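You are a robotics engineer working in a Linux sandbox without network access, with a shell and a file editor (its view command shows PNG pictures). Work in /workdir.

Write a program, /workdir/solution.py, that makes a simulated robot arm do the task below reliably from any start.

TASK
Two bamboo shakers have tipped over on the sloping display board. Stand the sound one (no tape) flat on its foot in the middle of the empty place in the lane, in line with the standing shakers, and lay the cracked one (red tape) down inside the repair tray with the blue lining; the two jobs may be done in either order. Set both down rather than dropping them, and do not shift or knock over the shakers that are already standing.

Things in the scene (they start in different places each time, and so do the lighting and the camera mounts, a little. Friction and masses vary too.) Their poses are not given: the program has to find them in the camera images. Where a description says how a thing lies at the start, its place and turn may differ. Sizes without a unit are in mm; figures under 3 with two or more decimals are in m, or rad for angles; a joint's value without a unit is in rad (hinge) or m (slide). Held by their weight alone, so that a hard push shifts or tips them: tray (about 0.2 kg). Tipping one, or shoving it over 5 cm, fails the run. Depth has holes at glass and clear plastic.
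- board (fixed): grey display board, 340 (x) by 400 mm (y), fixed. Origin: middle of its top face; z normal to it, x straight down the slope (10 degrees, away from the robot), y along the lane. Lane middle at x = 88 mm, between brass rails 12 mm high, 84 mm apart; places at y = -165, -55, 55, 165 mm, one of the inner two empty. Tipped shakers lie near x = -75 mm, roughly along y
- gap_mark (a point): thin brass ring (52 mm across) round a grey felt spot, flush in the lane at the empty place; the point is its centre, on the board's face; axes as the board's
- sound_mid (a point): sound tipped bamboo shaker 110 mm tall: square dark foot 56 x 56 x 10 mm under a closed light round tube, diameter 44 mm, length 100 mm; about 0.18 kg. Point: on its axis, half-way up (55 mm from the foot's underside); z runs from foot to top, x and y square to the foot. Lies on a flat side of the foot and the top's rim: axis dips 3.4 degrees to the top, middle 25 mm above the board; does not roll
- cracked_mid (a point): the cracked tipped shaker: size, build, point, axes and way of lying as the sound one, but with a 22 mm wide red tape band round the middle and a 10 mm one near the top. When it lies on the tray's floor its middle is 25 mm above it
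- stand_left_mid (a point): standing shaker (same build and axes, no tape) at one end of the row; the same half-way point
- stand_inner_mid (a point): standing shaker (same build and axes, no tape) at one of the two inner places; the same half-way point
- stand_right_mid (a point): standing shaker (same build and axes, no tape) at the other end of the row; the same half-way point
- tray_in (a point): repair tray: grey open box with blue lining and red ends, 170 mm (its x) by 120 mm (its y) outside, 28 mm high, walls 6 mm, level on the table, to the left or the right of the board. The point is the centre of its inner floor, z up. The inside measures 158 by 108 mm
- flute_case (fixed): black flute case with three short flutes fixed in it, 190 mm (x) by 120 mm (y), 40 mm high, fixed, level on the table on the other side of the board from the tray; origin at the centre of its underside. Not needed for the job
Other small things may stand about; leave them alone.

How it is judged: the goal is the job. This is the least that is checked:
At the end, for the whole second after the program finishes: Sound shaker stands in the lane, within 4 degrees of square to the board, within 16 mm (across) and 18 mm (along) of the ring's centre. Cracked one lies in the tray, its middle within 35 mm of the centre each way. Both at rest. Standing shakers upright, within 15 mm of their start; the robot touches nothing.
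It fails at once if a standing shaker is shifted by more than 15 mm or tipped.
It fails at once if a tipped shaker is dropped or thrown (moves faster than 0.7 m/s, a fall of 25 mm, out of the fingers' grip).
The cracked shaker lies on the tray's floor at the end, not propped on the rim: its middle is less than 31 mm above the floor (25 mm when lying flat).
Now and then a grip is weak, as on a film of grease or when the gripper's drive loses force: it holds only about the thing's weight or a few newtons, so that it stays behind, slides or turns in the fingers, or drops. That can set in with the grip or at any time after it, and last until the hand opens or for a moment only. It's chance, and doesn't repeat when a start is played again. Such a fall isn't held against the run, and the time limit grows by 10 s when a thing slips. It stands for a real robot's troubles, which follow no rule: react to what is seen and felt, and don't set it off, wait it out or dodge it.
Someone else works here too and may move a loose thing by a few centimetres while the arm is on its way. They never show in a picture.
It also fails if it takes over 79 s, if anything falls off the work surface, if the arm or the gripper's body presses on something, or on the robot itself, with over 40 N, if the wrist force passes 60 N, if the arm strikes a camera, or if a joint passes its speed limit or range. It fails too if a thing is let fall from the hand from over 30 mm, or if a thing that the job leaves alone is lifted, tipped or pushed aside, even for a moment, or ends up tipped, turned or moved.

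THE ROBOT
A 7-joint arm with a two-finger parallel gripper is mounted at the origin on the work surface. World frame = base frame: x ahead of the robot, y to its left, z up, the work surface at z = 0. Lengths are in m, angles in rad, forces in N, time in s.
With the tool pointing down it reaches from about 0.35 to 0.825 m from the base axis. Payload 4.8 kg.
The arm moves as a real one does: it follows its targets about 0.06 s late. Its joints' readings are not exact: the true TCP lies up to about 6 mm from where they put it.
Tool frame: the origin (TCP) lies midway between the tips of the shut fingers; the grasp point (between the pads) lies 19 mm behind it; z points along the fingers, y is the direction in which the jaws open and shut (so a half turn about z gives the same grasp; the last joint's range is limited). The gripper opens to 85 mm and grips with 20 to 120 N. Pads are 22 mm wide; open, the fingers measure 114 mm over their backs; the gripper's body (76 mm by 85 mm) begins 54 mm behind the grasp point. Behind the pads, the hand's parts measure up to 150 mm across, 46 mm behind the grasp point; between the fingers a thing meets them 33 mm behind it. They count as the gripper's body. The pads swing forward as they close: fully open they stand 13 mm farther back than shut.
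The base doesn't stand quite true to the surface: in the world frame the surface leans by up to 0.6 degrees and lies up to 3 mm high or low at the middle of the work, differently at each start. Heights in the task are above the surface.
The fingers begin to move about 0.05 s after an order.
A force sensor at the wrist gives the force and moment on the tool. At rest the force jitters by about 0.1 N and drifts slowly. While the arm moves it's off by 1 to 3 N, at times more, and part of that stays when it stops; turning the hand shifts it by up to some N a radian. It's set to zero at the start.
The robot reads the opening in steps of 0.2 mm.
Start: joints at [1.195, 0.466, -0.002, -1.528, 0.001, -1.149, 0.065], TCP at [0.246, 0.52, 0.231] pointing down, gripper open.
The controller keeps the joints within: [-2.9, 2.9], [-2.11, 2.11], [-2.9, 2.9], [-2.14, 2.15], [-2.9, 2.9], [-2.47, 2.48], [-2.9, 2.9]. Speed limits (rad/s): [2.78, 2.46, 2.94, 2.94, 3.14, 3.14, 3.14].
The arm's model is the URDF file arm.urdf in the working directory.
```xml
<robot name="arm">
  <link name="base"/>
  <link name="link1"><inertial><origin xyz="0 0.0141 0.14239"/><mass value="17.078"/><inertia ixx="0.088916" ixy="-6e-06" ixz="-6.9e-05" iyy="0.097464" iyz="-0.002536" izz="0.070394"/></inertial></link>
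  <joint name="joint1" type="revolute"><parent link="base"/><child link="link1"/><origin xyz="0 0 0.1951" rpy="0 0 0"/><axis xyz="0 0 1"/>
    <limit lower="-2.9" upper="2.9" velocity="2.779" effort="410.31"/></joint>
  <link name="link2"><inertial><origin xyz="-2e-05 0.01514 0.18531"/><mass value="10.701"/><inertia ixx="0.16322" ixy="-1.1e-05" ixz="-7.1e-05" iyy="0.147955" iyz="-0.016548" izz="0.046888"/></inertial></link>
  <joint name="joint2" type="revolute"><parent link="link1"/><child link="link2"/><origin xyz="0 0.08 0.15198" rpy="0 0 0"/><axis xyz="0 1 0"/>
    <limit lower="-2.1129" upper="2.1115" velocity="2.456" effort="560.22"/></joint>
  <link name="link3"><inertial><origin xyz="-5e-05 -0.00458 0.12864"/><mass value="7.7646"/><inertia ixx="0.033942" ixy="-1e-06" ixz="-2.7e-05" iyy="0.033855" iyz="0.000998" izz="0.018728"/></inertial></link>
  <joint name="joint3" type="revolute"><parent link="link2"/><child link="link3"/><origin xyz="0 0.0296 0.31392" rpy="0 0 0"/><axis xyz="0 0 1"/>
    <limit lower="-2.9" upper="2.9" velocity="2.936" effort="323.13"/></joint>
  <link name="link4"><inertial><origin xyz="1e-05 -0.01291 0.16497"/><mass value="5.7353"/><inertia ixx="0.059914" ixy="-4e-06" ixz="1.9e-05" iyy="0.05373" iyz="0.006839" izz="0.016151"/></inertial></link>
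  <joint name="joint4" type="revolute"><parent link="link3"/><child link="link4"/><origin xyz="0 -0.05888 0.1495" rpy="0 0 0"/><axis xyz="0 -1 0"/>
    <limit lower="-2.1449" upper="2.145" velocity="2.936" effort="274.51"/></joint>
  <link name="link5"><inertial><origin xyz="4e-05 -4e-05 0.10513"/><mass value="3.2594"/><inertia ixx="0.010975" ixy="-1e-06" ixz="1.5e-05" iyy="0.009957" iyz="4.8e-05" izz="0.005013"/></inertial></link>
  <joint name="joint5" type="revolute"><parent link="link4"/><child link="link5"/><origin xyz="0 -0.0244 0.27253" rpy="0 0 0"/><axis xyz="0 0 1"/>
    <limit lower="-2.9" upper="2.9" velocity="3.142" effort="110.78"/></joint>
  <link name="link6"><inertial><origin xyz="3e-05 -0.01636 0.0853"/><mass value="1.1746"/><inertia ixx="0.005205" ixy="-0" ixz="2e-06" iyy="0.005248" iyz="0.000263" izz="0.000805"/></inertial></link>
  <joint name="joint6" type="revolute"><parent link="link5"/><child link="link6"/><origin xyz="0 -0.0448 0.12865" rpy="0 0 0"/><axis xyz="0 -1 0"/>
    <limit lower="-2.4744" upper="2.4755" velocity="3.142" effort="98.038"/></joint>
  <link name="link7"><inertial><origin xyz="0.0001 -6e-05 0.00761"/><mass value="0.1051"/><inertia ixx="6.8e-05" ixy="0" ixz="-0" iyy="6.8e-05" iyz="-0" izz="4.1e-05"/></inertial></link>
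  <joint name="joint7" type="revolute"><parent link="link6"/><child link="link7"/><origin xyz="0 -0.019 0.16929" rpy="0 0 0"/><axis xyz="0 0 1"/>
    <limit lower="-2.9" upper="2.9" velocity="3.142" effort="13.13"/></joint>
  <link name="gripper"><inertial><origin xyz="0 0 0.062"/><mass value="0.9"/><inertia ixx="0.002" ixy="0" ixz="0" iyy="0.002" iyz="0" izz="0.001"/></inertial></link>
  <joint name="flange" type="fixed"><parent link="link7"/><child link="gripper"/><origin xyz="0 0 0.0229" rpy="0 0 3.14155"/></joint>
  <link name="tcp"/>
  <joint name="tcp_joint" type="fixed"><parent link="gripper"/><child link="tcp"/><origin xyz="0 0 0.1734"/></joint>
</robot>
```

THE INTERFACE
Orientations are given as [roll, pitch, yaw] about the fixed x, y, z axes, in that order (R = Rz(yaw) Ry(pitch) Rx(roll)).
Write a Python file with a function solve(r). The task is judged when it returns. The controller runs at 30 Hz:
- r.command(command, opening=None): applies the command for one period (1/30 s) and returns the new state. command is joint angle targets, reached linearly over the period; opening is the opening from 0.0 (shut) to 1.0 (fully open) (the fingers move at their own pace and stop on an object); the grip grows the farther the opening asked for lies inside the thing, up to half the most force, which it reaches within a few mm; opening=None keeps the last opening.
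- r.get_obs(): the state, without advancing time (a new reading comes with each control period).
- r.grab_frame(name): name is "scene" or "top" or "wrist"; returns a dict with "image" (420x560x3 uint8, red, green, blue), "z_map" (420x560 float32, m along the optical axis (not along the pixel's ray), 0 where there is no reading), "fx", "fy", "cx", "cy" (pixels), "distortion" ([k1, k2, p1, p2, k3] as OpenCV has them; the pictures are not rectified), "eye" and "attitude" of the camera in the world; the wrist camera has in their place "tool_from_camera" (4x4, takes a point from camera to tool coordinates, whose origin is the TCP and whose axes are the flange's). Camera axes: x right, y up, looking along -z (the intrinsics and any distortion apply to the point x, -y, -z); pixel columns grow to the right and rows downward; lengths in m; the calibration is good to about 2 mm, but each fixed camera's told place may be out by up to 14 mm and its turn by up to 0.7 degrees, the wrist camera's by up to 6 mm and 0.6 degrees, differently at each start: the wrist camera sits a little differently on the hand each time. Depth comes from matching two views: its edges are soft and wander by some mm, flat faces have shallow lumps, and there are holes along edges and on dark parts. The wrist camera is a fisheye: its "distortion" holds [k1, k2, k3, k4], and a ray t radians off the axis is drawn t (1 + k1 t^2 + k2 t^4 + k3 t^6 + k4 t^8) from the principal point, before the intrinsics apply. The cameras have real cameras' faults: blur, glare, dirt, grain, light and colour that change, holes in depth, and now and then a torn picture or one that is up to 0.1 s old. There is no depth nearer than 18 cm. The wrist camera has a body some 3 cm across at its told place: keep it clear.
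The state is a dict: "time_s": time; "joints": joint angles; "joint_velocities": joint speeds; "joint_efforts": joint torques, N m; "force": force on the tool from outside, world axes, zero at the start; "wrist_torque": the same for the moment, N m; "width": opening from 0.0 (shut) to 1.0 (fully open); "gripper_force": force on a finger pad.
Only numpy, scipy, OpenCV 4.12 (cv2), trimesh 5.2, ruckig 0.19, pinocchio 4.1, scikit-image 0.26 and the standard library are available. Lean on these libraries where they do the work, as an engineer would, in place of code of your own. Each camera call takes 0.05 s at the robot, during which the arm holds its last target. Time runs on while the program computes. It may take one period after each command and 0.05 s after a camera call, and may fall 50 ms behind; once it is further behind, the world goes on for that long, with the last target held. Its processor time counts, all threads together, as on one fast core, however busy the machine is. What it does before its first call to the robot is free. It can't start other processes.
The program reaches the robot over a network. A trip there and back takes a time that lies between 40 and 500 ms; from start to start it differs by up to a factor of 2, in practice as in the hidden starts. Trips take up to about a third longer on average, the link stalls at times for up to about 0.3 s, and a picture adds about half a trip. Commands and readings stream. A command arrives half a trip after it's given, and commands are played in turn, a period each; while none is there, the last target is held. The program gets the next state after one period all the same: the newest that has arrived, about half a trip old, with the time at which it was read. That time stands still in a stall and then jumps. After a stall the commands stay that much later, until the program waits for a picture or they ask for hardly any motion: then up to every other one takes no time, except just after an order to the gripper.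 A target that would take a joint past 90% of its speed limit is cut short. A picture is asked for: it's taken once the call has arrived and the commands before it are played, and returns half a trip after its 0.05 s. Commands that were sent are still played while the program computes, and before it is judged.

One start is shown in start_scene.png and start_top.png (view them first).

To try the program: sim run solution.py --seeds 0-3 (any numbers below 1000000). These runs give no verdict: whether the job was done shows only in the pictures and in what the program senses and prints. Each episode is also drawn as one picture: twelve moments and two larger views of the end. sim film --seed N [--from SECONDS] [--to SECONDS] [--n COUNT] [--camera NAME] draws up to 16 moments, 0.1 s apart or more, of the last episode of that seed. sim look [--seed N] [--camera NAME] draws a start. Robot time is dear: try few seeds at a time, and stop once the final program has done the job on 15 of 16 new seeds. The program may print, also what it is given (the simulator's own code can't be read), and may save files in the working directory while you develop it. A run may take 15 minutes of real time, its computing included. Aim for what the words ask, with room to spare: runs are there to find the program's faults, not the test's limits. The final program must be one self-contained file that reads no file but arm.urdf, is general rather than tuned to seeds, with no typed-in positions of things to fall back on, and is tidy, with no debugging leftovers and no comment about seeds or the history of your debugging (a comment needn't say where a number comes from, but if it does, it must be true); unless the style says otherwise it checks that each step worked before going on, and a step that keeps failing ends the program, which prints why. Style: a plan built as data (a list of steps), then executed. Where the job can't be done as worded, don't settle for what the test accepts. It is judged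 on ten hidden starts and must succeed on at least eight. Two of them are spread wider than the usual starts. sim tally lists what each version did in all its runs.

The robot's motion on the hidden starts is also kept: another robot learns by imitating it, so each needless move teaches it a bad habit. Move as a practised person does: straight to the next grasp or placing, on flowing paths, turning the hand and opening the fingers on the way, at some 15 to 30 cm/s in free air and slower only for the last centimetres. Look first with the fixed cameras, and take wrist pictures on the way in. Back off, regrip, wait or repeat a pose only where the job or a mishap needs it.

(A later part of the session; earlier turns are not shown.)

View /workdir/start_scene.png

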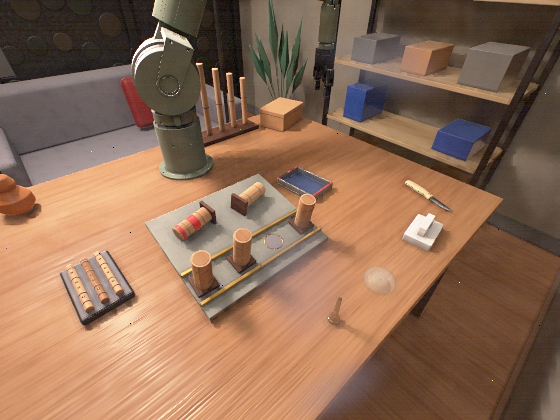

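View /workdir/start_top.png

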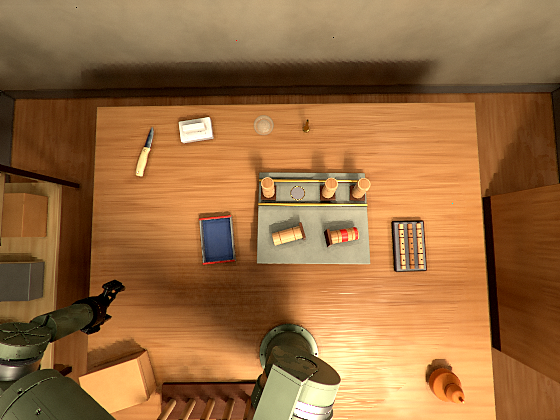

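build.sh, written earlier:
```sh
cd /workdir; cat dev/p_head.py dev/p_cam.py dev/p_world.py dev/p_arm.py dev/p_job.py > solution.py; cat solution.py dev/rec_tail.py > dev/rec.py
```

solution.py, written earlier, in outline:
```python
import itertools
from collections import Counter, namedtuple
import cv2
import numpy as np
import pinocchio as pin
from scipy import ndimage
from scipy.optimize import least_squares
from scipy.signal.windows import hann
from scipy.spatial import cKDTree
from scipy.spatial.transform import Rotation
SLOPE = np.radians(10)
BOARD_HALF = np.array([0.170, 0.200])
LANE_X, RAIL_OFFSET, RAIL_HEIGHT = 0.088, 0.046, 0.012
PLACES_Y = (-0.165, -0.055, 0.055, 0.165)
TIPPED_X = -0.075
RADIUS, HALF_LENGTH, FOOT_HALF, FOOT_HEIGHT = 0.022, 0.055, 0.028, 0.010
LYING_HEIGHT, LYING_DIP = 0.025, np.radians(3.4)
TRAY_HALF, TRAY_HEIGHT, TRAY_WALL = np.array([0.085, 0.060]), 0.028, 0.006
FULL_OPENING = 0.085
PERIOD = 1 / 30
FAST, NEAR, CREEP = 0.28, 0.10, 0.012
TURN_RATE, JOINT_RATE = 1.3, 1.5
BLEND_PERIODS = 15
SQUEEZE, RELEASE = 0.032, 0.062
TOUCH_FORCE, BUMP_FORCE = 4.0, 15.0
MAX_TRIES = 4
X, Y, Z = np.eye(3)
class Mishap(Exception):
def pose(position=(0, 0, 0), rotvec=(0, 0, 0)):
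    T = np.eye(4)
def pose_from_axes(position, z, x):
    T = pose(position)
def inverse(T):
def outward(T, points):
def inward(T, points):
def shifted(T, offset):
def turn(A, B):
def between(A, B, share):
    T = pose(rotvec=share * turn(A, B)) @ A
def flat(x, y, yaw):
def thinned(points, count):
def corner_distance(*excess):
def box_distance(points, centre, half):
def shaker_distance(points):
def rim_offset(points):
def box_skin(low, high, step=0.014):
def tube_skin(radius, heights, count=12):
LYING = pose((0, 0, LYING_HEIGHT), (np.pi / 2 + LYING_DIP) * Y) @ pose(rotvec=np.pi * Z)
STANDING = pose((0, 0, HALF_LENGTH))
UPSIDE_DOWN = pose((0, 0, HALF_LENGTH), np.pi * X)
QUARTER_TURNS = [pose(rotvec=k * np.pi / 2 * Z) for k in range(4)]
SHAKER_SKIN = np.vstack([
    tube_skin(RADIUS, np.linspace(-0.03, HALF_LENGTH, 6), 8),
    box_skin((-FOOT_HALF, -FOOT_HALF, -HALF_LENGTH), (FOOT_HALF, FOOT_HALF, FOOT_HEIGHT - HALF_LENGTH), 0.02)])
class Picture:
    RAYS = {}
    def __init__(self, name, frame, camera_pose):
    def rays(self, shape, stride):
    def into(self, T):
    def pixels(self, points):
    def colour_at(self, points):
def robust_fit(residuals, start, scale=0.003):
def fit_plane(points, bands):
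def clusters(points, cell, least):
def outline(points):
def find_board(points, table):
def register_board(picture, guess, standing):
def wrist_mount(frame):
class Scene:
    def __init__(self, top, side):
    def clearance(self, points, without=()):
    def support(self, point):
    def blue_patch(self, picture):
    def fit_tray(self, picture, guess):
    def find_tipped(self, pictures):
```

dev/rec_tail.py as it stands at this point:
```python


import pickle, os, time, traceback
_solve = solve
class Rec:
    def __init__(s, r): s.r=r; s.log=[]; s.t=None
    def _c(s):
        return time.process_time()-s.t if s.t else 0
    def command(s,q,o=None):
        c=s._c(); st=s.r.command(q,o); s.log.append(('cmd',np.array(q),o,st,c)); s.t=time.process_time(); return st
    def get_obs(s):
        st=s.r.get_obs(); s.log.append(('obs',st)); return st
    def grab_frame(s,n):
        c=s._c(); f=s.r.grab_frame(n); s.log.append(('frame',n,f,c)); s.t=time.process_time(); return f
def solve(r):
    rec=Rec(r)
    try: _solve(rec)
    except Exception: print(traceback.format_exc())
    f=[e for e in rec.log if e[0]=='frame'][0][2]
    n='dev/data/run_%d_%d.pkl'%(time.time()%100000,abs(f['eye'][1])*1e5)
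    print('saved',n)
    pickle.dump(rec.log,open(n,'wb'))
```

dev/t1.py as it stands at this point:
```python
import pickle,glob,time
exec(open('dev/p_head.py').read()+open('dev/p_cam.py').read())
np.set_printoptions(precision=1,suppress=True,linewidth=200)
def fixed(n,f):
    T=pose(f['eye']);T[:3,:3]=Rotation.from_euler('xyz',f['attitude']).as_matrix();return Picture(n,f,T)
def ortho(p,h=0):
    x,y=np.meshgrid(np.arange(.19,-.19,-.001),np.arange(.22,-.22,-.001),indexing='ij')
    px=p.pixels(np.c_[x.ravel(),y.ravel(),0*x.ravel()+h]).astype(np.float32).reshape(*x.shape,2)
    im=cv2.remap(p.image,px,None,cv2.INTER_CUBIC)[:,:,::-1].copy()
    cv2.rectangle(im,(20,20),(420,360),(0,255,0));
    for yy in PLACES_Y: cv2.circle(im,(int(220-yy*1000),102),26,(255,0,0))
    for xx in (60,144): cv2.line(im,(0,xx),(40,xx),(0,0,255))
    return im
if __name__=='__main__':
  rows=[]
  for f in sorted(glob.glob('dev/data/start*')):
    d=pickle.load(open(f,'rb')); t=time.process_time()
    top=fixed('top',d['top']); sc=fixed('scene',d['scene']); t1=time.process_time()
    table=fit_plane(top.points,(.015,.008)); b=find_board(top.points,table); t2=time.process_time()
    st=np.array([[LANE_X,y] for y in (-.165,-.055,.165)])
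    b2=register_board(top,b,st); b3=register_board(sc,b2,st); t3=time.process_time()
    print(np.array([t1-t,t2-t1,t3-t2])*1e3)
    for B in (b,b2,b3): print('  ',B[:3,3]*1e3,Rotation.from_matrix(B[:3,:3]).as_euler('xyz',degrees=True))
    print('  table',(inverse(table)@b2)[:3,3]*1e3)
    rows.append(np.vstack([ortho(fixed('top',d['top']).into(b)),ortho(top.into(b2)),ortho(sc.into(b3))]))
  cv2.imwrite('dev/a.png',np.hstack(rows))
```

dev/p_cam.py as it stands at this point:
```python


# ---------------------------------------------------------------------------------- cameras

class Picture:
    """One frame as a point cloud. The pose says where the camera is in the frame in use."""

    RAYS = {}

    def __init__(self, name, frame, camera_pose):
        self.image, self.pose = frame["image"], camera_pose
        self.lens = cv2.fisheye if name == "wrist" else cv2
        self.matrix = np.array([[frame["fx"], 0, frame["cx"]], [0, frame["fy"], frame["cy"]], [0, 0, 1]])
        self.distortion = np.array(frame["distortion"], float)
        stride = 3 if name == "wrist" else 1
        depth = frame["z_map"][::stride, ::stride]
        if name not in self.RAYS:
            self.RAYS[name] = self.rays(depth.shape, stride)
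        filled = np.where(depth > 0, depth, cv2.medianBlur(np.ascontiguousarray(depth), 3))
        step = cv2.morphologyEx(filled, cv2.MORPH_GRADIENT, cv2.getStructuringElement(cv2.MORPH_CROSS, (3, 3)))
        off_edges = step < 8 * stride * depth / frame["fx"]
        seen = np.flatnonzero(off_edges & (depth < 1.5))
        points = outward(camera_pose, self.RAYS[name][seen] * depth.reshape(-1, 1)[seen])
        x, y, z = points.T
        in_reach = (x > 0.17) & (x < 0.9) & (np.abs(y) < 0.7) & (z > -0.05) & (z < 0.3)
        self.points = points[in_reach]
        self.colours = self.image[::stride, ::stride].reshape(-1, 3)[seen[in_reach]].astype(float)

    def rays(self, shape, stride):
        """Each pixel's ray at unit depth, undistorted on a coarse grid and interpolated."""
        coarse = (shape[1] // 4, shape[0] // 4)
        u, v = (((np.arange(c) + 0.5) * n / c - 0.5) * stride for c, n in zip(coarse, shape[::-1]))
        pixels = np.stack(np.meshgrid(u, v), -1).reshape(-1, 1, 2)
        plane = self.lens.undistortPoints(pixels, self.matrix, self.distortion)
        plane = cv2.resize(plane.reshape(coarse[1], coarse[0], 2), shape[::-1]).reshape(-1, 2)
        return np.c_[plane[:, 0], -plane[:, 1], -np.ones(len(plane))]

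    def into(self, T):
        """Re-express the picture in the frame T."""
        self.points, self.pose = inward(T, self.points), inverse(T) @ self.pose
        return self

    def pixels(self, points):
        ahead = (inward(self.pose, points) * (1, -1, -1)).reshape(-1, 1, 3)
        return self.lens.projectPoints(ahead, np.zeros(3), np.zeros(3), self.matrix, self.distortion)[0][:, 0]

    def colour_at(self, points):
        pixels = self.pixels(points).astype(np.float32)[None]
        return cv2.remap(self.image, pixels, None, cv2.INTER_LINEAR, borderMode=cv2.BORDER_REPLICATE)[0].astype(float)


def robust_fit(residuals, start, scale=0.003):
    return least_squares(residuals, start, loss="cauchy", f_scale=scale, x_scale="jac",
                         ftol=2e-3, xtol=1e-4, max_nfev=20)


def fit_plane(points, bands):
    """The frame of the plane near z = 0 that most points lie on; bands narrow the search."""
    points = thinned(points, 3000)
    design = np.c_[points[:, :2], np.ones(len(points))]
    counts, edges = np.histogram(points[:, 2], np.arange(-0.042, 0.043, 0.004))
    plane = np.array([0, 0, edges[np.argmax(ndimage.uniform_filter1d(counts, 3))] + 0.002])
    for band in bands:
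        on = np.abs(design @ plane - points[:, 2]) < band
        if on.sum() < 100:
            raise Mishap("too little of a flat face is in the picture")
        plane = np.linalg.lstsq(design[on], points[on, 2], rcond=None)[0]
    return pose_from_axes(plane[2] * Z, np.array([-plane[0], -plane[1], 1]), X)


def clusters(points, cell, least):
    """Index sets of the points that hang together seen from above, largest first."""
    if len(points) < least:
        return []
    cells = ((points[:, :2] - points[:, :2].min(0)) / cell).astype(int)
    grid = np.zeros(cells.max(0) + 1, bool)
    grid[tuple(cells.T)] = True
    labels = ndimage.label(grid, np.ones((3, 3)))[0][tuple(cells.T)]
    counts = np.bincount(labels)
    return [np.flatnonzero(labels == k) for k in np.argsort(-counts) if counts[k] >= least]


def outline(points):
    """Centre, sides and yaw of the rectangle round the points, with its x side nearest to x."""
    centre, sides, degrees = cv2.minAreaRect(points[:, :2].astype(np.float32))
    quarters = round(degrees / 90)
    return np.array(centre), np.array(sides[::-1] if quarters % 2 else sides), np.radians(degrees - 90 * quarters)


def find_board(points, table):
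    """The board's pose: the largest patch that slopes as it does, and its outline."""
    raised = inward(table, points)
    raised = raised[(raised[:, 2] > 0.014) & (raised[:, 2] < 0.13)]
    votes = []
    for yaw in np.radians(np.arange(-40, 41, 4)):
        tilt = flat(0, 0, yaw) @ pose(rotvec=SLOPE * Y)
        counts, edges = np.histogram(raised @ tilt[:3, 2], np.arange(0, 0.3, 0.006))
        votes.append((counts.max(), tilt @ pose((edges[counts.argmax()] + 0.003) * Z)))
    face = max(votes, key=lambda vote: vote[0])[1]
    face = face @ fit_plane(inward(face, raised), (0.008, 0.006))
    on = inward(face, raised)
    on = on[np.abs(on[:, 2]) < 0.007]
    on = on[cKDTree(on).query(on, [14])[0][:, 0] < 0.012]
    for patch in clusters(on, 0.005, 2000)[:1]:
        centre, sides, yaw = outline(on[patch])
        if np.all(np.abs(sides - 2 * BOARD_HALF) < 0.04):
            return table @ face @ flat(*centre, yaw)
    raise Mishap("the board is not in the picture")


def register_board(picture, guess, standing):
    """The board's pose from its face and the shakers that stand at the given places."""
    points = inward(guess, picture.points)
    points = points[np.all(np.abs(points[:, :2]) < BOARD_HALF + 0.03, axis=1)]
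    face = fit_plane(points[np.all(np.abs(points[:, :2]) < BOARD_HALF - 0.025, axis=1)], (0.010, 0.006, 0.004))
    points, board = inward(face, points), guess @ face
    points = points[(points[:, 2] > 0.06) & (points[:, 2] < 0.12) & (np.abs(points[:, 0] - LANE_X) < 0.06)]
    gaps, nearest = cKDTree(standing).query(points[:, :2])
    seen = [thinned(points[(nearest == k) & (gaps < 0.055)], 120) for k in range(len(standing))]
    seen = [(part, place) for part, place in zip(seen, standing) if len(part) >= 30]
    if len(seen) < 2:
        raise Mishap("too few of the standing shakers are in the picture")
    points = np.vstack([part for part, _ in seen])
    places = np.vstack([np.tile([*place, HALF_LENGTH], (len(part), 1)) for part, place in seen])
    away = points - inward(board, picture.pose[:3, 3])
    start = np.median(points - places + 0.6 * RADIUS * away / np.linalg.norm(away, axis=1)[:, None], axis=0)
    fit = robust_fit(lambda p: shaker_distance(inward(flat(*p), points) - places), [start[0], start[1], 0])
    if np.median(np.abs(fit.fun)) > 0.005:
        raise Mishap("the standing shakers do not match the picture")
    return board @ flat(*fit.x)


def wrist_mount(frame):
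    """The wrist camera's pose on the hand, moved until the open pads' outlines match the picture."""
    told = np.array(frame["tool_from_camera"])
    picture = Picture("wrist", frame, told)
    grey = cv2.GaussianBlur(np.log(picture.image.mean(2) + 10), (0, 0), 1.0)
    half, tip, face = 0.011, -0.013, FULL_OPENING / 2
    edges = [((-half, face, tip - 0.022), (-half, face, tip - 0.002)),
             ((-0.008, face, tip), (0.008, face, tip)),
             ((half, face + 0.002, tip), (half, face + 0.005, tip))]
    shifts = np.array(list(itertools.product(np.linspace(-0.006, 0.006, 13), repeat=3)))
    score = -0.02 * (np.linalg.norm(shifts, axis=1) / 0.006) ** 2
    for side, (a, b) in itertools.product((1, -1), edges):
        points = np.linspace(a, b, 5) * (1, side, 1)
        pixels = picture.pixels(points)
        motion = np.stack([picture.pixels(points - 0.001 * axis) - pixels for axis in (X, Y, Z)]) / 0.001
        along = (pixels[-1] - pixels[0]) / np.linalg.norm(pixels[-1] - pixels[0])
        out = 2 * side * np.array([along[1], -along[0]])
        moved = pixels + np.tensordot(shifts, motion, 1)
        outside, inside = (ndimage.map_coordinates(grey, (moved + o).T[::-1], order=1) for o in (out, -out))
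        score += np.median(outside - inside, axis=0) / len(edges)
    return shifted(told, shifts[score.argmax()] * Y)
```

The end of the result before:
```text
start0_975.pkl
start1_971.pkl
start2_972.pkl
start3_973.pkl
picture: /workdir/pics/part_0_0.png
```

```bash
cd /workdir; python - <<'E'
s=open('dev/rec_tail.py').read()
s=s[:s.index('def solve(r):')]+'''def solve(r):
    rec=Rec(r)
    n='dev/data/run_%d_%d.pkl'%(time.time()%100000,os.getpid())
    print('log',n)
    class L(list):
        f=open(n,'wb',buffering=0)
        def append(s,e): s.f.write(pickle.dumps(e))
    rec.log=L()
    try: _solve(rec)
    except Exception: print(traceback.format_exc())
'''
open('dev/rec_tail.py','w').write(s)
s=open('dev/p_cam.py').read()
s=s.replace("(points[:, 2] > 0.06) & (points[:, 2] < 0.12)","(points[:, 2] > 0.025) & (points[:, 2] < 0.12)")
open('dev/p_cam.py','w').write(s)
E
cat > dev/log.py <<'E'
import pickle,glob,sys,os
sys.path.insert(0,'.')
from solution import *
np.set_printoptions(precision=1,suppress=True,linewidth=200)
def load(f):
    out=[]
    with open(f,'rb') as h:
        while True:
            try: out.append(pickle.load(h))
            except Exception: return out
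def logs(): return sorted(glob.glob('dev/data/run_*'),key=os.path.getmtime)
K=Kinematics()
if __name__=='__main__':
    f=logs()[int(sys.argv[1])] if len(sys.argv[1])<4 else glob.glob('dev/data/run_*'+sys.argv[1]+'*')[0]
    a,b=float(sys.argv[2]),float(sys.argv[3]); t=0
    for e in load(f):
        if e[0]=='cmd':
            st=e[3]; t=st['time_s']
            if a<=t<=b: print('%.3f'%t,K.forward(e[1])[:3,3]*1e3,(K.forward(st['joints'])-K.forward(e[1]))[:3,3]*1e3,'F',st['force'],'M',st['wrist_torque']*1e3,'o %.0f w %.1f g %.1f'%(e[2]*85,st['width']*85,st['gripper_force']),'cpu %.0f'%(e[4]*1e3))
        elif e[0]=='frame' and a<=t<=b: print(e[1],'cpu %.0f'%(e[3]*1e3))
E
sh dev/build.sh;  sim run dev/rec.py --seeds 0; python dev/log.py -1 3.6 12
```

```text
seed 0: stopped at 10.57 s: the force at the wrist passed 60 N (10.57 s, 0.09 s of it while the program computed)
  peaks (forces smoothed over 0.04 s; joint_speed as a share of its limit): {'wrist_N': 60.4, 'joint_speed': 0.47}
  printed:
    log dev/data/run_24645_4513.pkl
      0.0 s  survey 
      0.7 s  approach cracked
      3.8 s  aim cracked
      4.1 s  grip cracked
      5.8 s  carry cracked
      8.6 s  check_hold cracked
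    keeping the board's last pose: too few of the standing shakers are in the picture
    HELD cracked [-1.1  6.9  4.3] 0.8
      9.1 s  set_down cracked
seed 0 drawn, picture: /workdir/pics/film_6_0.png
1 run
3.625 [ 498.3 -130.3  183.7] [-13.3  28.9   3.5] F [-1.4 -1.1 -2.2] M [ -94.2 -126.9    7.6] o 85 w 85.0 g 0.0 cpu 0
3.658 [ 498.7 -131.4  183.6] [-10.8  22.7   2.8] F [-1.3 -1.2 -1. ] M [-100.7 -123.9    9.8] o 85 w 85.0 g 0.0 cpu 0
3.692 [ 498.9 -132.   183.5] [-8.5 16.7  1.9] F [-0.4 -1.9  0.4] M [-112.7 -123.8    3.1] o 85 w 85.0 g 0.0 cpu 0
3.725 [ 499.  -132.3  183.5] [-6.5 11.2  0.9] F [-1.3 -1.1  0.1] M [-123.2 -129.4    1.8] o 85 w 85.0 g 0.0 cpu 0
3.758 [ 499.  -132.3  183.5] [-4.9  6.8 -0. ] F [ 0.7 -1.3  0.7] M [-128.4 -130.4   17.8] o 85 w 85.0 g 0.0 cpu 0
3.792 [ 499.  -132.3  183.5] [-3.8  3.4 -0.8] F [-0.2 -1.8  0. ] M [-132.7 -127.4   14.3] o 85 w 85.0 g 0.0 cpu 0
wrist cpu 0
4.075 [ 499.  -132.4  183.3] [-1.9  0.  -0.8] F [-0.6  0.3  0.2] M [ -48.8 -103.5  -12.4] o 85 w 85.0 g 0.0 cpu 20
4.117 [ 498.9 -132.4  182.7] [-1.8  0.  -0.1] F [-0.7  0.1 -0.2] M [-63.2 -88.6  -5.5] o 85 w 85.0 g 0.0 cpu 0
4.150 [ 498.7 -132.5  181.5] [-1.4  0.   1.2] F [-0.6  0.1 -0.1] M [-42.5 -96.   -4.3] o 85 w 85.0 g 0.0 cpu 0
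4.183 [ 498.4 -132.7  179.6] [-0.8  0.1  3.4] F [-0.4 -0.2 -0.1] M [ -50.4 -108.7  -13.2] o 85 w 85.0 g 0.0 cpu 0
4.217 [ 497.9 -133.1  176.7] [0.1 0.4 6.5] F [-0.2 -0.1  0.2] M [ -50.1 -111.4  -12.6] o 85 w 85.0 g 0.0 cpu 0
4.250 [ 497.2 -133.5  172.7] [ 1.1  0.7 10.7] F [-0.1 -0.2  0.3] M [ -49.8 -125.1   -8.2] o 85 w 85.0 g 0.0 cpu 0
4.283 [ 496.4 -134.   167.7] [ 2.   1.2 15.7] F [-0.1 -0.  -0.1] M [ -61.  -124.1    6.6] o 85 w 85.0 g 0.0 cpu 0
4.325 [ 495.4 -134.6  161.9] [ 3.   1.7 21.6] F [-0.5  0.1 -0.3] M [ -61.7 -110.5    4.4] o 85 w 85.0 g 0.0 cpu 0
4.350 [ 494.2 -135.2  155.5] [ 4.3  2.3 27.9] F [-1.4 -0.2 -0.4] M [-55.4 -36.4   2.1] o 85 w 85.0 g 0.0 cpu 0
4.375 [ 492.9 -135.8  148.8] [ 6.5  2.8 34.4] F [-2.5  1.1  0.5] M [-32.2 -11.4   2.3] o 85 w 85.0 g 0.0 cpu 0
4.417 [ 491.6 -136.4  142.3] [10.9  2.9 39.5] F [-1.2  0.4  1. ] M [ -65.7 -133.1   -6.4] o 85 w 85.0 g 0.0 cpu 0
4.450 [ 490.4 -136.9  136.1] [14.1  3.2 43.4] F [1.  0.7 0.5] M [ -49.  -138.7    6.7] o 85 w 85.0 g 0.0 cpu 0
4.492 [ 489.3 -137.2  130.5] [15.9  3.3 44.1] F [0.6 1.1 0.8] M [ -43.7 -136.8   -1.2] o 85 w 85.0 g 0.0 cpu 0
4.508 [ 488.3 -137.5  125.5] [16.7  3.4 46.5] F [0.7 0.4 0.5] M [ -29.9 -113.6   -3.4] o 85 w 85.0 g 0.0 cpu 0
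4.550 [ 487.4 -137.6  121.1] [16.1  2.9 43.2] F [ 1.3  1.6 -0.7] M [ -37.5 -113.7   -8. ] o 85 w 85.0 g 0.0 cpu 0
4.583 [ 486.6 -137.6  117.2] [15.   2.4 40.1] F [ 0.2 -0.4 -0.1] M [ -51.  -106.     8.8] o 85 w 85.0 g 0.0 cpu 0
4.617 [ 485.9 -137.6  113.6] [13.4  2.  36.3] F [-0.2 -0.6 -0. ] M [-61.2 -82.3   3. ] o 85 w 85.0 g 0.0 cpu 0
4.658 [ 485.3 -137.6  110.2] [11.1  1.5 30.6] F [ 0.2 -1.2 -0.9] M [ -42.3 -101.8   -8. ] o 85 w 85.0 g 0.0 cpu 0
4.692 [ 484.7 -137.5  106.9] [ 9.4  1.3 27.1] F [-1.6 -1.9 -0. ] M [-58.8 -94.9  -0.1] o 85 w 85.0 g 0.0 cpu 0
4.717 [ 484.1 -137.5  103.7] [ 8.6  1.2 25.8] F [-1.3 -1.  -0.5] M [-52.2 -95.9   4.1] o 85 w 85.0 g 0.0 cpu 0
4.758 [ 483.5 -137.4  100.4] [ 7.3  1.2 22.2] F [-1.2 -0.9 -0.2] M [ -64.  -113.1   10.3] o 85 w 85.0 g 0.0 cpu 0
4.783 [ 482.9 -137.3   97.2] [ 7.1  1.2 21.8] F [-1.3 -0.7 -0.9] M [ -47.5 -101.2    0.7] o 85 w 85.0 g 0.0 cpu 0
4.817 [ 482.4 -137.3   94.2] [ 6.9  1.  20.7] F [-0.3 -0.3 -1. ] M [ -50.  -112.9   -7.4] o 85 w 85.0 g 0.0 cpu 0
4.850 [ 481.8 -137.2   91.4] [ 6.7  0.9 19.7] F [-0.2 -0.8 -0.9] M [ -53.3 -107.5   17.2] o 85 w 85.0 g 0.0 cpu 0
4.892 [ 481.3 -137.2   88.9] [ 6.3  0.6 18.1] F [-0.2 -0.2  0.4] M [ -39.9 -113.5  -12.2] o 85 w 85.0 g 0.0 cpu 0
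4.917 [ 480.9 -137.1   86.7] [ 6.2  0.4 17.9] F [ 0.1 -0.   0.1] M [ -50.3 -116.8   -8.6] o 85 w 85.0 g 0.0 cpu 0
4.950 [ 480.6 -137.1   85. ] [ 5.8  0.2 16.6] F [-0.   0.1 -0.1] M [ -61.6 -116.3    5.3] o 85 w 85.0 g 0.0 cpu 0
4.983 [ 480.3 -137.1   83.6] [ 5.2  0.  15. ] F [ 0.6 -0.4  0.7] M [ -59.6 -113.7   -1.1] o 85 w 85.0 g 0.0 cpu 0
5.017 [ 480.1 -137.    82.7] [ 4.6 -0.  13. ] F [ 0.2 -0.7 -0.5] M [ -43.5 -109.8   12. ] o 85 w 85.0 g 0.0 cpu 0
5.050 [ 480. -137.   82.] [ 3.7 -0.1 10.8] F [-0.4 -0.4 -0.5] M [ -48.9 -109.5   13.9] o 85 w 85.0 g 0.0 cpu 1
5.092 [ 479.9 -137.    81.7] [ 2.7 -0.   7.9] F [-1.2  0.1 -1.4] M [ -49.6 -101.3   -2.5] o 85 w 85.0 g 0.0 cpu 0
5.117 [ 479.9 -137.    81.5] [2.1 0.  6.2] F [-1.5  0.  -0.8] M [-48.9 -99.9   0.6] o 85 w 85.0 g 0.0 cpu 0
5.158 [ 479.9 -137.    81.4] [1.  0.1 3.7] F [-1.9 -0.8 -1.8] M [-66.9 -93.4   2.3] o 85 w 85.0 g 0.0 cpu 0
5.192 [ 479.9 -137.    81.4] [0.4 0.2 2. ] F [-1.1 -1.3 -0.5] M [-59.1 -87.6   2. ] o 85 w 85.0 g 0.0 cpu 0
5.217 [ 479.9 -137.    81.4] [0.1 0.2 1. ] F [ 0.  -0.7 -0.2] M [-43.1 -95.3  11.7] o 85 w 85.0 g 0.0 cpu 0
5.250 [ 479.9 -137.    81.4] [-0.3  0.3  0.1] F [-0.6 -0.9 -0.2] M [ -62.2 -101.9   -0.9] o 85 w 85.0 g 0.0 cpu 0
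5.283 [ 479.9 -137.    81.4] [-0.4  0.3 -0.5] F [-0.3 -0.2 -0.5] M [ -44.4 -113.3  -11.3] o 32 w 85.0 g 0.0 cpu 0
5.317 [ 479.9 -137.    81.4] [-0.3  0.2 -0.7] F [-0.2  0.  -0.7] M [ -48.4 -130.8   -2.7] o 32 w 85.0 g 0.0 cpu 0
5.350 [ 479.9 -137.    81.4] [-0.3  0.2 -0.7] F [-0.2  0.2  0.1] M [ -38.2 -121.    -9.1] o 32 w 85.0 g 0.0 cpu 0
5.383 [ 479.9 -137.    81.4] [-0.3  0.1 -0.7] F [-0.4  0.3 -0.2] M [ -44.  -120.8    0.3] o 32 w 85.0 g 0.0 cpu 0
5.417 [ 479.9 -137.    81.4] [-0.3  0.1 -0.7] F [-0.4  0.3 -0.3] M [ -44.  -124.3   -0.9] o 32 w 85.0 g 0.0 cpu 0
5.458 [ 479.9 -137.    81.4] [-0.3  0.1 -0.7] F [-0.4 -0.  -0.3] M [ -35.9 -116.3    2.5] o 32 w 83.6 g 0.0 cpu 0
5.483 [ 479.9 -137.    81.4] [-0.3  0.1 -0.7] F [-0.4  0.  -0.1] M [ -48.7 -106.4    0.7] o 32 w 80.6 g 0.0 cpu 0
5.525 [ 479.9 -137.    81.4] [-0.3  0.  -0.7] F [-0.4 -0.  -0.1] M [ -35.  -122.4    3.5] o 32 w 75.2 g 0.0 cpu 0
5.550 [ 479.9 -137.    81.4] [-0.3  0.  -0.7] F [-0.4  0.   0. ] M [ -48.5 -118.1    3.4] o 32 w 71.6 g 0.0 cpu 0
5.583 [ 479.9 -137.    81.4] [-0.3  0.  -0.7] F [-0.4  0.1 -0.2] M [ -57.7 -120.     9. ] o 32 w 67.2 g 0.0 cpu 0
5.617 [ 479.9 -137.    81.4] [-0.3  0.  -0.6] F [-0.4  0.1 -0.1] M [ -41.4 -109.5   -3.1] o 32 w 62.5 g 0.0 cpu 0
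5.658 [ 479.9 -137.    81.4] [-0.3  0.  -0.7] F [-0.3  0.1 -0.2] M [ -44.9 -111.1  -11.2] o 32 w 56.4 g 0.0 cpu 0
5.683 [ 479.9 -137.    81.4] [-0.3  0.  -0.7] F [-0.3  0.1 -0.1] M [ -41.9 -109.6   -5.8] o 32 w 52.6 g 0.0 cpu 0
5.717 [ 479.9 -137.    81.4] [-0.3  0.  -0.7] F [-0.4  0.1 -0.2] M [ -47.7 -118.3    0.6] o 32 w 47.7 g 0.0 cpu 0
5.758 [ 479.9 -137.    81.4] [-0.  -0.1 -0.5] F [ 0.8  1.  18.8] M [449.9 506.1 -61.9] o 32 w 42.0 g 58.8 cpu 0
5.775 [ 479.9 -137.    81.4] [ 0.1 -0.1 -0.5] F [ 7.  -2.3 27.2] M [-102.3 -522.9  -74.8] o 32 w 42.0 g 58.7 cpu 0
5.817 [ 479.9 -137.    81.4] [ 0.1 -0.1 -0.6] F [ 6.  -1.6 26. ] M [ -23.8 -370.1  -17.5] o 32 w 42.0 g 58.6 cpu 0
5.850 [ 479.9 -137.    81.4] [ 0.1 -0.1 -0.6] F [ 6.1 -1.2 25.7] M [  60.  -421.5  -22. ] o 32 w 42.0 g 58.6 cpu 0
5.883 [ 479.9 -137.    81.5] [ 0.1 -0.1 -0.6] F [ 6.  -1.1 25.8] M [  80.  -399.3  -43.2] o 32 w 42.0 g 58.6 cpu 12
5.917 [ 479.9 -137.    81.7] [ 0.  -0.1 -0.8] F [ 6.1 -1.1 25.7] M [  57.2 -383.2  -43. ] o 32 w 42.0 g 58.6 cpu 0
5.950 [ 480.  -137.    82.2] [-0.1 -0.1 -1.4] F [ 6.  -1.2 25.7] M [  67.5 -391.6  -39.4] o 32 w 42.0 g 58.6 cpu 0
5.983 [ 480.3 -137.    83.4] [-0.3 -0.1 -2.5] F [ 5.9 -1.1 25.8] M [  72.4 -403.7  -36.8] o 32 w 42.0 g 58.6 cpu 0
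6.025 [ 480.7 -137.    85.3] [-0.7 -0.1 -4.4] F [ 6.  -1.1 25.8] M [  71.8 -399.5  -53.5] o 32 w 42.0 g 58.6 cpu 0
6.050 [ 481.3 -137.1   88.2] [-1.3 -0.  -7.3] F [ 6.  -1.2 25.8] M [  66.8 -392.1  -37.3] o 32 w 42.0 g 58.6 cpu 0
6.083 [ 482.1 -137.1   92.1] [ -2.1   0.  -11.3] F [ 6.  -1.1 25.7] M [  59.9 -382.3  -30.9] o 32 w 42.0 g 58.6 cpu 0
6.108 [ 483.1 -137.2   97.2] [ -3.2   0.  -16.4] F [ 6.  -1.2 25.5] M [  38.7 -390.3  -38.4] o 32 w 42.0 g 58.6 cpu 0
6.150 [ 484.4 -137.2  103.5] [ -4.4   0.1 -22.5] F [ 4.6 -1.3 15.2] M [-105.9 -505.2  -39.7] o 32 w 42.0 g 58.4 cpu 0
6.183 [ 485.8 -137.3  110.6] [ -5.8   0.2 -29.5] F [-0.1 -0.1 -0.1] M [ -80.5 -213.9  -14.9] o 32 w 42.0 g 60.6 cpu 0
6.217 [ 487.3 -137.1  118.4] [ -7.8   0.2 -36.6] F [ 0.9 -1.7 -2. ] M [-132.9 -340.6    3.6] o 32 w 42.0 g 60.8 cpu 0
6.250 [ 488.7 -136.7  126.5] [-11.2   0.2 -43.2] F [-1.8 -0.3 -2.6] M [ -88.7 -171.7    8.4] o 32 w 42.0 g 60.9 cpu 0
6.275 [ 489.9 -135.7  134.4] [-14.   -0.4 -49.3] F [-2.4  0.1 -2.9] M [ -80.5 -146.8   -0.9] o 32 w 42.0 g 60.9 cpu 0
6.317 [ 491.  -133.8  141.6] [-16.4  -1.8 -52.1] F [-3.  -0.8 -2.1] M [ -72.5 -109.5    3.7] o 32 w 42.0 g 60.9 cpu 0
6.350 [ 491.7 -131.   147.8] [-17.   -4.6 -53.2] F [-2.1 -0.4 -2.4] M [ -99.2 -139.8   22. ] o 32 w 42.0 g 60.9 cpu 0
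6.383 [ 492.2 -127.1  152.9] [-16.3  -8.7 -51.7] F [-1.3 -0.6 -3. ] M [-100.1 -166.    -7.4] o 32 w 42.0 g 60.9 cpu 0
6.417 [ 492.3 -122.   156.7] [-14.7 -14.1 -47.8] F [-3.1  0.7 -3.9] M [ -96.  -165.9    5.1] o 32 w 42.0 g 60.9 cpu 0
6.450 [ 492.2 -115.7  159.3] [-12.3 -20.7 -41.9] F [-0.8  0.7 -2.7] M [ -90.1 -186.7    6.8] o 32 w 42.0 g 60.9 cpu 0
6.483 [ 491.7 -108.5  160.8] [ -9.4 -28.2 -34.7] F [-2.3 -1.8 -1.9] M [-156.3 -174.2   26.4] o 32 w 42.0 g 60.9 cpu 0
6.525 [ 491.1 -100.4  161.5] [ -5.4 -35.7 -24.7] F [-1.8 -3.3 -1.2] M [-185.9 -185.4   28.5] o 32 w 42.0 g 60.9 cpu 0
6.542 [490.2 -91.9 161.5] [ -3.2 -43.7 -20.8] F [-1.9 -3.  -0.6] M [-178.2 -174.2   16.7] o 32 w 42.0 g 60.9 cpu 0
6.583 [489.1 -82.9 161.1] [  0.8 -49.7 -11.8] F [-1.6 -3.2 -0.8] M [-218.4 -178.3   30.2] o 32 w 42.0 g 60.9 cpu 0
6.617 [488.1 -73.9 160.5] [  3.7 -54.3  -5.9] F [-1.8 -0.9 -1. ] M [-181.4  -65.9   24.8] o 32 w 42.0 g 60.9 cpu 0
6.642 [486.9 -64.9 159.9] [  6.5 -59.1  -1.8] F [ 1.7 -2.1 -0.8] M [-210.6 -290.4    4.3] o 32 w 42.0 g 60.9 cpu 0
6.683 [485.8 -55.9 159.2] [  9.2 -59.4   3.3] F [ 4.1 -1.5  0.8] M [-182.3 -282.8    9.3] o 32 w 42.0 g 60.8 cpu 0
6.717 [484.7 -47.1 158.6] [ 10.2 -60.3   6.1] F [ 1.5 -1.9  1.7] M [-131.3 -125.6    5.9] o 32 w 42.0 g 60.8 cpu 0
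6.750 [483.6 -38.3 158. ] [ 11.2 -60.5   7.4] F [ 0.5 -1.6 -0.5] M [-137.  -189.5   -3.7] o 32 w 42.0 g 60.8 cpu 0
6.783 [482.5 -29.7 157.4] [ 11.5 -60.2   7.5] F [-0.3 -1.8 -1.9] M [-130.7 -192.7    2. ] o 32 w 42.0 g 60.8 cpu 0
6.817 [481.5 -21.1 156.8] [ 10.9 -59.3   7.1] F [ 0.7 -1.3 -1.9] M [ -96.1 -164.   -10.1] o 32 w 42.0 g 60.8 cpu 0
6.850 [480.4 -12.7 156.2] [  9.8 -58.2   6.3] F [ 1.9 -0.4  0.5] M [ -88.3 -125.4   -3.1] o 32 w 42.0 g 60.8 cpu 0
6.883 [479.4  -4.3 155.6] [  8.7 -57.    5.6] F [ 1.2 -0.   1.3] M [ -85.1 -128.     4.9] o 32 w 42.0 g 60.8 cpu 0
6.925 [478.3   3.9 155. ] [  7.5 -53.6   4.7] F [-2.7  0.7  0.2] M [ -82.9 -104.1   -4.6] o 32 w 42.0 g 60.8 cpu 0
6.942 [477.3  12.1 154.4] [  7.7 -57.2   4.7] F [-0.5  0.7 -0.8] M [-94.9 -84.9  -5.7] o 32 w 42.0 g 60.8 cpu 0
6.983 [476.3  20.1 153.8] [  7.2 -54.    4.2] F [ 0.2  0.2 -1. ] M [-91.9 -94.    5.5] o 32 w 42.0 g 60.8 cpu 0
7.017 [475.3  28.  153.3] [  7.1 -53.2   4.2] F [-0.7 -0.1 -0.8] M [-90.4 -87.9  -9.3] o 32 w 42.0 g 60.8 cpu 0
7.050 [474.3  35.9 152.7] [  7.2 -52.5   4.2] F [-0.2 -1.1 -0.6] M [-104.1  -95.4    3.4] o 32 w 42.0 g 60.8 cpu 0
7.083 [473.3  43.6 152.1] [  7.3 -51.9   4.2] F [-0.   0.4 -0.8] M [-103.2  -87.7   -6.1] o 32 w 42.0 g 60.8 cpu 0
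7.117 [472.4  51.3 151.6] [  7.4 -51.2   4.3] F [-1.   1.6 -0.3] M [-93.6 -80.6 -15.6] o 32 w 42.0 g 60.8 cpu 0
7.150 [471.4  58.9 151.1] [  7.4 -50.7   4.4] F [1.2 1.8 1. ] M [-110.5  -75.8  -13.2] o 32 w 42.0 g 60.8 cpu 0
7.183 [470.5  66.3 150.5] [  7.4 -50.    4.5] F [-0.9  1.2 -0.3] M [-85.2 -89.7   2.3] o 32 w 42.0 g 60.8 cpu 0
7.217 [469.5  73.8 150. ] [  7.4 -49.4   4.6] F [-0.7  1.6 -2. ] M [-90.2 -58.1  -9.1] o 32 w 42.0 g 60.8 cpu 0
7.258 [468.6  81.1 149.5] [  7.1 -46.9   4.5] F [-0.4  1.8 -2.5] M [-86.4 -62.6   9.6] o 32 w 42.0 g 60.8 cpu 0
7.283 [467.7  88.3 148.9] [  7.3 -48.4   4.6] F [ 0.1 -0.3 -2.7] M [-111.5  -55.2    0.8] o 32 w 42.0 g 60.8 cpu 0
7.317 [466.8  95.5 148.4] [  7.3 -47.8   4.6] F [ 1.   1.2 -1.4] M [-104.   -54.4    9.7] o 32 w 42.0 g 60.8 cpu 0
7.350 [465.9 102.6 147.9] [  7.2 -47.3   4.6] F [ 1.6 -0.5 -0.3] M [-121.6  -49.1   -7.2] o 32 w 42.0 g 60.8 cpu 0
7.383 [465.  109.7 147.4] [  7.2 -46.6   4.6] F [-0.4  0.7 -1.2] M [-108.4  -42.9    0.9] o 32 w 42.0 g 60.8 cpu 0
7.417 [464.2 116.7 146.9] [  7.1 -45.9   4.5] F [-1.6  0.7 -0.6] M [-105.7  -27.2   -4.8] o 32 w 42.0 g 60.8 cpu 0
7.450 [463.3 123.6 146.4] [  6.9 -45.1   4.4] F [-1.   2.5 -1.8] M [-107.3  -36.4    9.8] o 32 w 42.0 g 60.8 cpu 0
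7.483 [462.4 130.5 146. ] [  6.7 -44.2   4.3] F [-0.2  1.1 -1.9] M [-99.5 -14.7   3.3] o 32 w 42.0 g 60.8 cpu 0
7.517 [461.6 137.3 145.5] [  6.5 -43.2   4.3] F [ 0.4 -0.  -2. ] M [-100.   -16.7    3.7] o 32 w 42.0 g 60.8 cpu 0
7.550 [460.7 144.1 145. ] [  6.2 -42.2   4.1] F [ 1.7  0.9 -2.4] M [-58.   -7.3  -9.2] o 32 w 42.0 g 60.8 cpu 0
7.583 [459.9 150.9 144.5] [  6.  -41.5   4.1] F [ 1.7  0.3 -3.1] M [-82.8   1.5   4.2] o 32 w 42.0 g 60.8 cpu 0
7.617 [459.1 157.6 144. ] [  5.9 -41.2   4. ] F [-0.1 -0.  -3. ] M [-85.2 -25.6   1.3] o 32 w 42.0 g 60.8 cpu 0
7.650 [458.2 164.3 143.6] [  5.9 -41.1   4. ] F [-1.6 -0.9 -2.4] M [-109.4  -13.8   -6.9] o 32 w 42.0 g 60.8 cpu 0
7.683 [457.4 171.  143.1] [  5.8 -41.    4. ] F [-1.9 -0.2 -1.4] M [-89.5  -6.6  -1.4] o 32 w 42.0 g 60.8 cpu 0
7.717 [456.6 177.6 142.6] [  5.8 -40.8   4. ] F [-0.3  0.8 -2.6] M [-75.   -1.4 -11.2] o 32 w 42.0 g 60.8 cpu 0
7.750 [455.8 184.2 142.2] [  5.8 -40.6   4.1] F [-1.4  0.3 -0.9] M [-92.4   6.1  -9.9] o 32 w 42.0 g 60.8 cpu 0
7.783 [454.9 190.9 141.7] [  5.8 -40.4   4.3] F [ 0.9  1.2 -2.2] M [-78.2  20.2   1.3] o 32 w 42.0 g 60.8 cpu 0
7.825 [454.1 197.5 141.2] [  5.7 -38.5   4.8] F [ 0.8  1.4 -2.9] M [-71.6  35.7  -2.9] o 32 w 42.0 g 60.8 cpu 0
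7.842 [453.3 204.1 140.8] [  6.2 -41.7   5.3] F [ 0.9  0.4 -1.5] M [-89.1  29.9  -4.6] o 32 w 42.0 g 60.8 cpu 0
7.883 [452.5 210.7 140.3] [  6.2 -39.9   6.1] F [0.9 1.7 0.1] M [-70.3   0.4  -5.4] o 32 w 42.0 g 60.9 cpu 0
7.917 [451.7 217.3 139.8] [  6.1 -39.9   6.6] F [-0.1  3.   0.3] M [-54.2   0.   -4.1] o 32 w 42.0 g 60.9 cpu 0
7.950 [450.9 224.  139.4] [  5.8 -40.    6.8] F [-0.4  0.6 -0.5] M [-33.7   7.3 -25.3] o 32 w 42.0 g 60.9 cpu 0
7.992 [450.  230.6 138.9] [  4.6 -38.8   6.7] F [-1.9 -1.3 -1.8] M [-53.2   3.6   3.3] o 32 w 42.0 g 60.9 cpu 0
8.017 [449.2 237.2 138.2] [  4.  -40.8   6.7] F [-0.3 -1.3 -2.3] M [-32.8   1.3  -1. ] o 32 w 42.0 g 60.8 cpu 0
8.058 [448.4 243.5 137.2] [  2.1 -39.7   6.3] F [ 0.1  0.5 -2.7] M [-60.6  47.8  -5.7] o 32 w 42.0 g 60.8 cpu 0
8.083 [447.7 249.4 135.8] [  1.3 -41.3   6.9] F [ 0.   0.7 -1.2] M [-51.3  52.9  -5.6] o 32 w 42.0 g 60.8 cpu 0
8.117 [447.  254.8 133.7] [  0.1 -40.7   7.9] F [-1.1 -0.  -1.2] M [-57.3  78.9  -7.5] o 32 w 42.0 g 60.8 cpu 0
8.150 [446.4 259.5 130.9] [ -0.6 -39.2   9.8] F [-2.  -2.1 -2.4] M [-71.6  74.8  -2.5] o 32 w 42.0 g 60.8 cpu 0
8.192 [445.9 263.4 127.7] [ -1.3 -35.   12.2] F [-0.4  1.2 -1.4] M [-47.   64.2   5.9] o 32 w 42.0 g 60.8 cpu 0
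8.225 [445.4 266.4 124. ] [ -1.4 -31.5  15.2] F [-0.7  0.7 -0.3] M [-19.9  69.7  -6.7] o 32 w 42.0 g 60.9 cpu 0
8.250 [445.1 268.7 120.2] [ -1.4 -28.9  18.4] F [ 0.8 -1.3 -1.7] M [-16.8  68.7  -2.1] o 32 w 42.0 g 60.9 cpu 0
8.292 [444.8 270.2 116.6] [ -1.3 -22.5  20.7] F [ 1.7  0.2 -2.1] M [40.2 76.   9.4] o 32 w 42.0 g 60.9 cpu 0
8.317 [444.6 271.1 113.3] [ -1.2 -19.3  22.8] F [-0.2 -0.4 -0.9] M [68.2 70.5 13. ] o 32 w 42.0 g 60.9 cpu 0
8.350 [444.5 271.6 110.6] [ -0.9 -15.1  23.4] F [-1.1 -1.1 -0.2] M [78.8 68.5 -6.5] o 32 w 42.0 g 60.9 cpu 0
8.375 [444.4 271.8 108.5] [ -0.7 -12.3  23.5] F [-0.4 -1.2 -0.7] M [47.9 50.6  1.3] o 32 w 42.0 g 60.9 cpu 0
8.417 [444.4 271.8 107.2] [-0.7 -8.5 20.7] F [-1.1 -0.7 -0.9] M [  0.9 125.6   4.6] o 32 w 42.0 g 60.9 cpu 0
8.450 [444.3 271.8 106.4] [-0.5 -5.8 17.8] F [-1.6 -0.3 -1.2] M [36.9 92.5 -4.8] o 32 w 42.0 g 60.9 cpu 0
8.483 [444.3 271.8 106.1] [ 0.  -3.5 14.6] F [-0.5 -0.4 -0.9] M [44.4 72.9 -7.6] o 32 w 42.0 g 60.9 cpu 0
8.525 [444.3 271.8 106. ] [ 0.9 -1.1 10.5] F [ 0.5  0.5 -2.8] M [-41.8  27.3   1.1] o 32 w 42.0 g 60.9 cpu 0
8.550 [444.3 271.8 106. ] [1.2 0.2 8.2] F [ 1.  -0.1 -2.3] M [58.3 37.1  5.3] o 32 w 42.0 g 60.9 cpu 0
wrist cpu 0
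scene cpu 8
9.100 [444.4 271.8 105.7] [-0.2 -0.2 -0.4] F [-0.1 -0.5 -1.9] M [-5.3 68.5 -4.9] o 32 w 42.0 g 60.9 cpu 16
9.133 [444.4 271.9 105.2] [-0.3 -0.2  0.2] F [ 0.2 -0.6 -1.7] M [-1.2 65.1 -6.3] o 32 w 42.0 g 60.9 cpu 0
9.167 [444.5 272.1 104. ] [-0.3 -0.3  1.5] F [ 0.3 -0.5 -1.8] M [ 0.5 64.9 -6.3] o 32 w 42.0 g 60.9 cpu 0
9.200 [444.7 272.4 102.1] [-0.4 -0.7  3.6] F [ 0.3 -0.8 -1.9] M [-21.6  64.1  -2.4] o 32 w 42.0 g 60.9 cpu 0
9.233 [445.  272.9  99.2] [-0.7 -1.1  6.6] F [ 0.  -0.5 -1.8] M [-23.7  71.    4.7] o 32 w 42.0 g 60.9 cpu 0
9.267 [445.4 273.5  95.2] [-0.9 -1.6 10.8] F [ 0.4 -0.5 -1.4] M [-6.8 72.4 -2.9] o 32 w 42.0 g 60.9 cpu 0
9.300 [445.9 274.3  90.2] [-1.1 -2.3 15.8] F [ 0.1 -0.9 -2. ] M [-30.9  71.7  -8.7] o 32 w 42.0 g 60.9 cpu 0
9.342 [446.4 275.2  84.4] [-0.8 -2.5 21.6] F [ 0.8 -0.3 -1.7] M [ -8.4  54.4 -19.3] o 32 w 42.0 g 60.9 cpu 0
9.367 [446.9 276.1  78. ] [-0.7 -2.9 27.8] F [ 0.3 -0.5 -1.3] M [-29.7  57.6 -15.5] o 32 w 42.0 g 60.9 cpu 0
9.408 [447.4 277.   71.5] [ 0.  -2.6 33.5] F [-0.3 -0.8  0.5] M [-34.7  79.7 -14. ] o 32 w 42.0 g 60.9 cpu 0
9.442 [447.7 277.9  65.2] [ 0.7 -2.3 38. ] F [-0.   0.   0.8] M [-24.7  65.3  -4.8] o 32 w 42.0 g 60.9 cpu 0
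9.450 [448.  278.6  59.3] [ 0.6 -2.7 43.2] F [ 0.5 -0.4  0.6] M [-23.8  49.9 -20.3] o 32 w 42.0 g 60.9 cpu 0
9.450 [448.2 279.1  54.2] [ 0.4 -3.3 48.3] F [ 0.5 -0.4  0.6] M [-23.8  49.9 -20.3] o 32 w 42.0 g 60.9 cpu 0
9.533 [448.3 279.5  49.9] [ 2.5 -0.7 41.4] F [ 1.1 -0.1 -1.1] M [  1.   41.4 -14.5] o 32 w 42.0 g 60.9 cpu 0
9.567 [448.4 279.8  46.4] [ 2.6 -0.1 38.4] F [ 2.5 -0.  -1.4] M [ 90.5 -46.1  -0.7] o 32 w 42.0 g 60.9 cpu 0
9.600 [448.4 280.   43.5] [ 1.3 -0.6 34.6] F [ 3.7 -0.8 -0.4] M [ 77.2 -15.4  -1. ] o 32 w 42.0 g 60.9 cpu 0
9.633 [448.4 280.   41.1] [-0.8 -1.9 31.2] F [ 0.9 -2.3 -1.5] M [-99.1 208.8 -13.2] o 32 w 42.0 g 60.9 cpu 0
9.667 [448.4 280.   39. ] [-1.4 -2.2 28. ] F [-0.1 -2.1 -0.4] M [-83.1 185.8 -17.2] o 32 w 42.0 g 60.9 cpu 0
9.708 [448.4 280.   37.1] [-0.4 -1.4 23.4] F [-0.1 -0.5 -2.3] M [-8.5 29.   0.8] o 32 w 42.0 g 60.9 cpu 0
9.733 [448.4 280.   35.3] [ 0.  -1.  21.2] F [ 1.  -0.4 -2. ] M [35.7 -1.6 -2.1] o 32 w 42.0 g 60.9 cpu 0
9.767 [448.4 280.   33.6] [ 0.  -0.8 17.6] F [ 0.5  0.5 -2. ] M [ 6.8 37.8 -5.9] o 32 w 42.0 g 60.9 cpu 0
9.800 [448.4 280.   32.1] [-0.4 -0.7 14.2] F [ 0.5 -0.  -1.7] M [13.7 39.6 -0.3] o 32 w 42.0 g 60.9 cpu 1
9.833 [448.4 280.   30.8] [-1.1 -0.9 11.2] F [ 0.5  0.3 -2.3] M [ 7.2 56.5 -5.5] o 32 w 42.0 g 60.9 cpu 0
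9.867 [448.3 280.   29.7] [-1.6 -1.1  8.7] F [-0.3 -0.5 -2.8] M [-1.4 75.2  2.3] o 32 w 42.0 g 60.9 cpu 1
9.900 [448.3 280.   28.8] [-2.  -1.3  6.9] F [-0.8  0.  -2.9] M [ 3.7 78.8 -5.9] o 32 w 42.0 g 60.9 cpu 0
9.942 [448.3 280.   28.1] [-1.9 -1.4  5.2] F [-0.2  0.  -2.9] M [-1.8 76.7  0.3] o 32 w 42.0 g 60.9 cpu 0
9.967 [448.3 280.   27.5] [-1.7 -1.3  4.8] F [-1.  -0.3 -2.9] M [-14.3  84.5 -12.5] o 32 w 42.0 g 60.9 cpu 0
10.000 [448.3 280.   27. ] [-1.3 -1.1  4.5] F [ 0.1  0.  -2.7] M [-19.7  60.   -5.1] o 32 w 42.0 g 60.9 cpu 0
10.033 [448.3 280.   26.6] [-0.7 -0.8  4.4] F [ 0.3  0.6 -2.8] M [-13.   69.1  12.9] o 32 w 42.0 g 60.9 cpu 0
10.067 [448.3 280.   26.1] [-0.2 -0.4  4.4] F [ 0.5  0.2 -2.4] M [ 0.5 59.4  1.5] o 32 w 42.0 g 60.9 cpu 0
10.100 [448.3 280.   25.7] [ 0.2 -0.   4.6] F [ 0.9 -0.1 -1.6] M [ 2.6 42.1 -4.4] o 32 w 42.0 g 60.9 cpu 0
10.142 [448.3 280.   25.3] [0.7 0.4 4.7] F [ 0.8  0.3 -2.1] M [10.1 52.4 -9.2] o 32 w 42.0 g 60.9 cpu 0
10.167 [448.3 280.   24.9] [0.9 0.6 5. ] F [ 0.4  0.3 -1.8] M [-3.5 42.3  1.8] o 32 w 42.0 g 60.9 cpu 0
10.200 [448.3 280.   24.5] [1.  0.7 5. ] F [ 0.3 -0.1 -2. ] M [-5.7 55.1 -3.2] o 32 w 42.0 g 60.9 cpu 0
10.225 [448.3 280.   24.1] [1.  0.8 5.2] F [-0.1 -0.1 -1.7] M [-15.2  46.1  -2.5] o 32 w 42.0 g 60.9 cpu 0
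10.267 [448.3 280.   23.7] [1.1 0.9 5. ] F [ 0.  -0.7 -1.9] M [-13.6  46.5  -8. ] o 32 w 42.0 g 60.9 cpu 0
10.300 [448.3 280.   23.3] [1.  0.8 4.9] F [ 0.6 -0.7 -1.4] M [-5.7 59.2 -4.2] o 32 w 42.0 g 60.9 cpu 0
10.333 [448.3 280.   22.9] [0.9 0.8 4.7] F [ 0.7 -0.6 -1.9] M [-3.8 69.8 -8.4] o 32 w 42.0 g 60.9 cpu 0
10.367 [448.3 280.   22.5] [0.8 0.6 4.5] F [ 0.4 -1.  -2. ] M [ -5.6  69.1 -21.1] o 32 w 42.0 g 60.9 cpu 0
10.400 [448.3 280.   22.1] [0.7 0.5 4.2] F [ 0.1  0.  -1.5] M [-8.6 60.6 -5.6] o 32 w 42.0 g 60.9 cpu 0
10.433 [448.3 280.   21.7] [0.5 0.5 3.9] F [ 0.6 -0.1 -1.7] M [ -2.5  59.8 -11.8] o 32 w 42.0 g 60.9 cpu 0
10.467 [448.3 280.   21.3] [0.4 0.3 3.6] F [0.4 0.3 0.4] M [89.3 15.5 20.7] o 32 w 42.0 g 61.1 cpu 0
```

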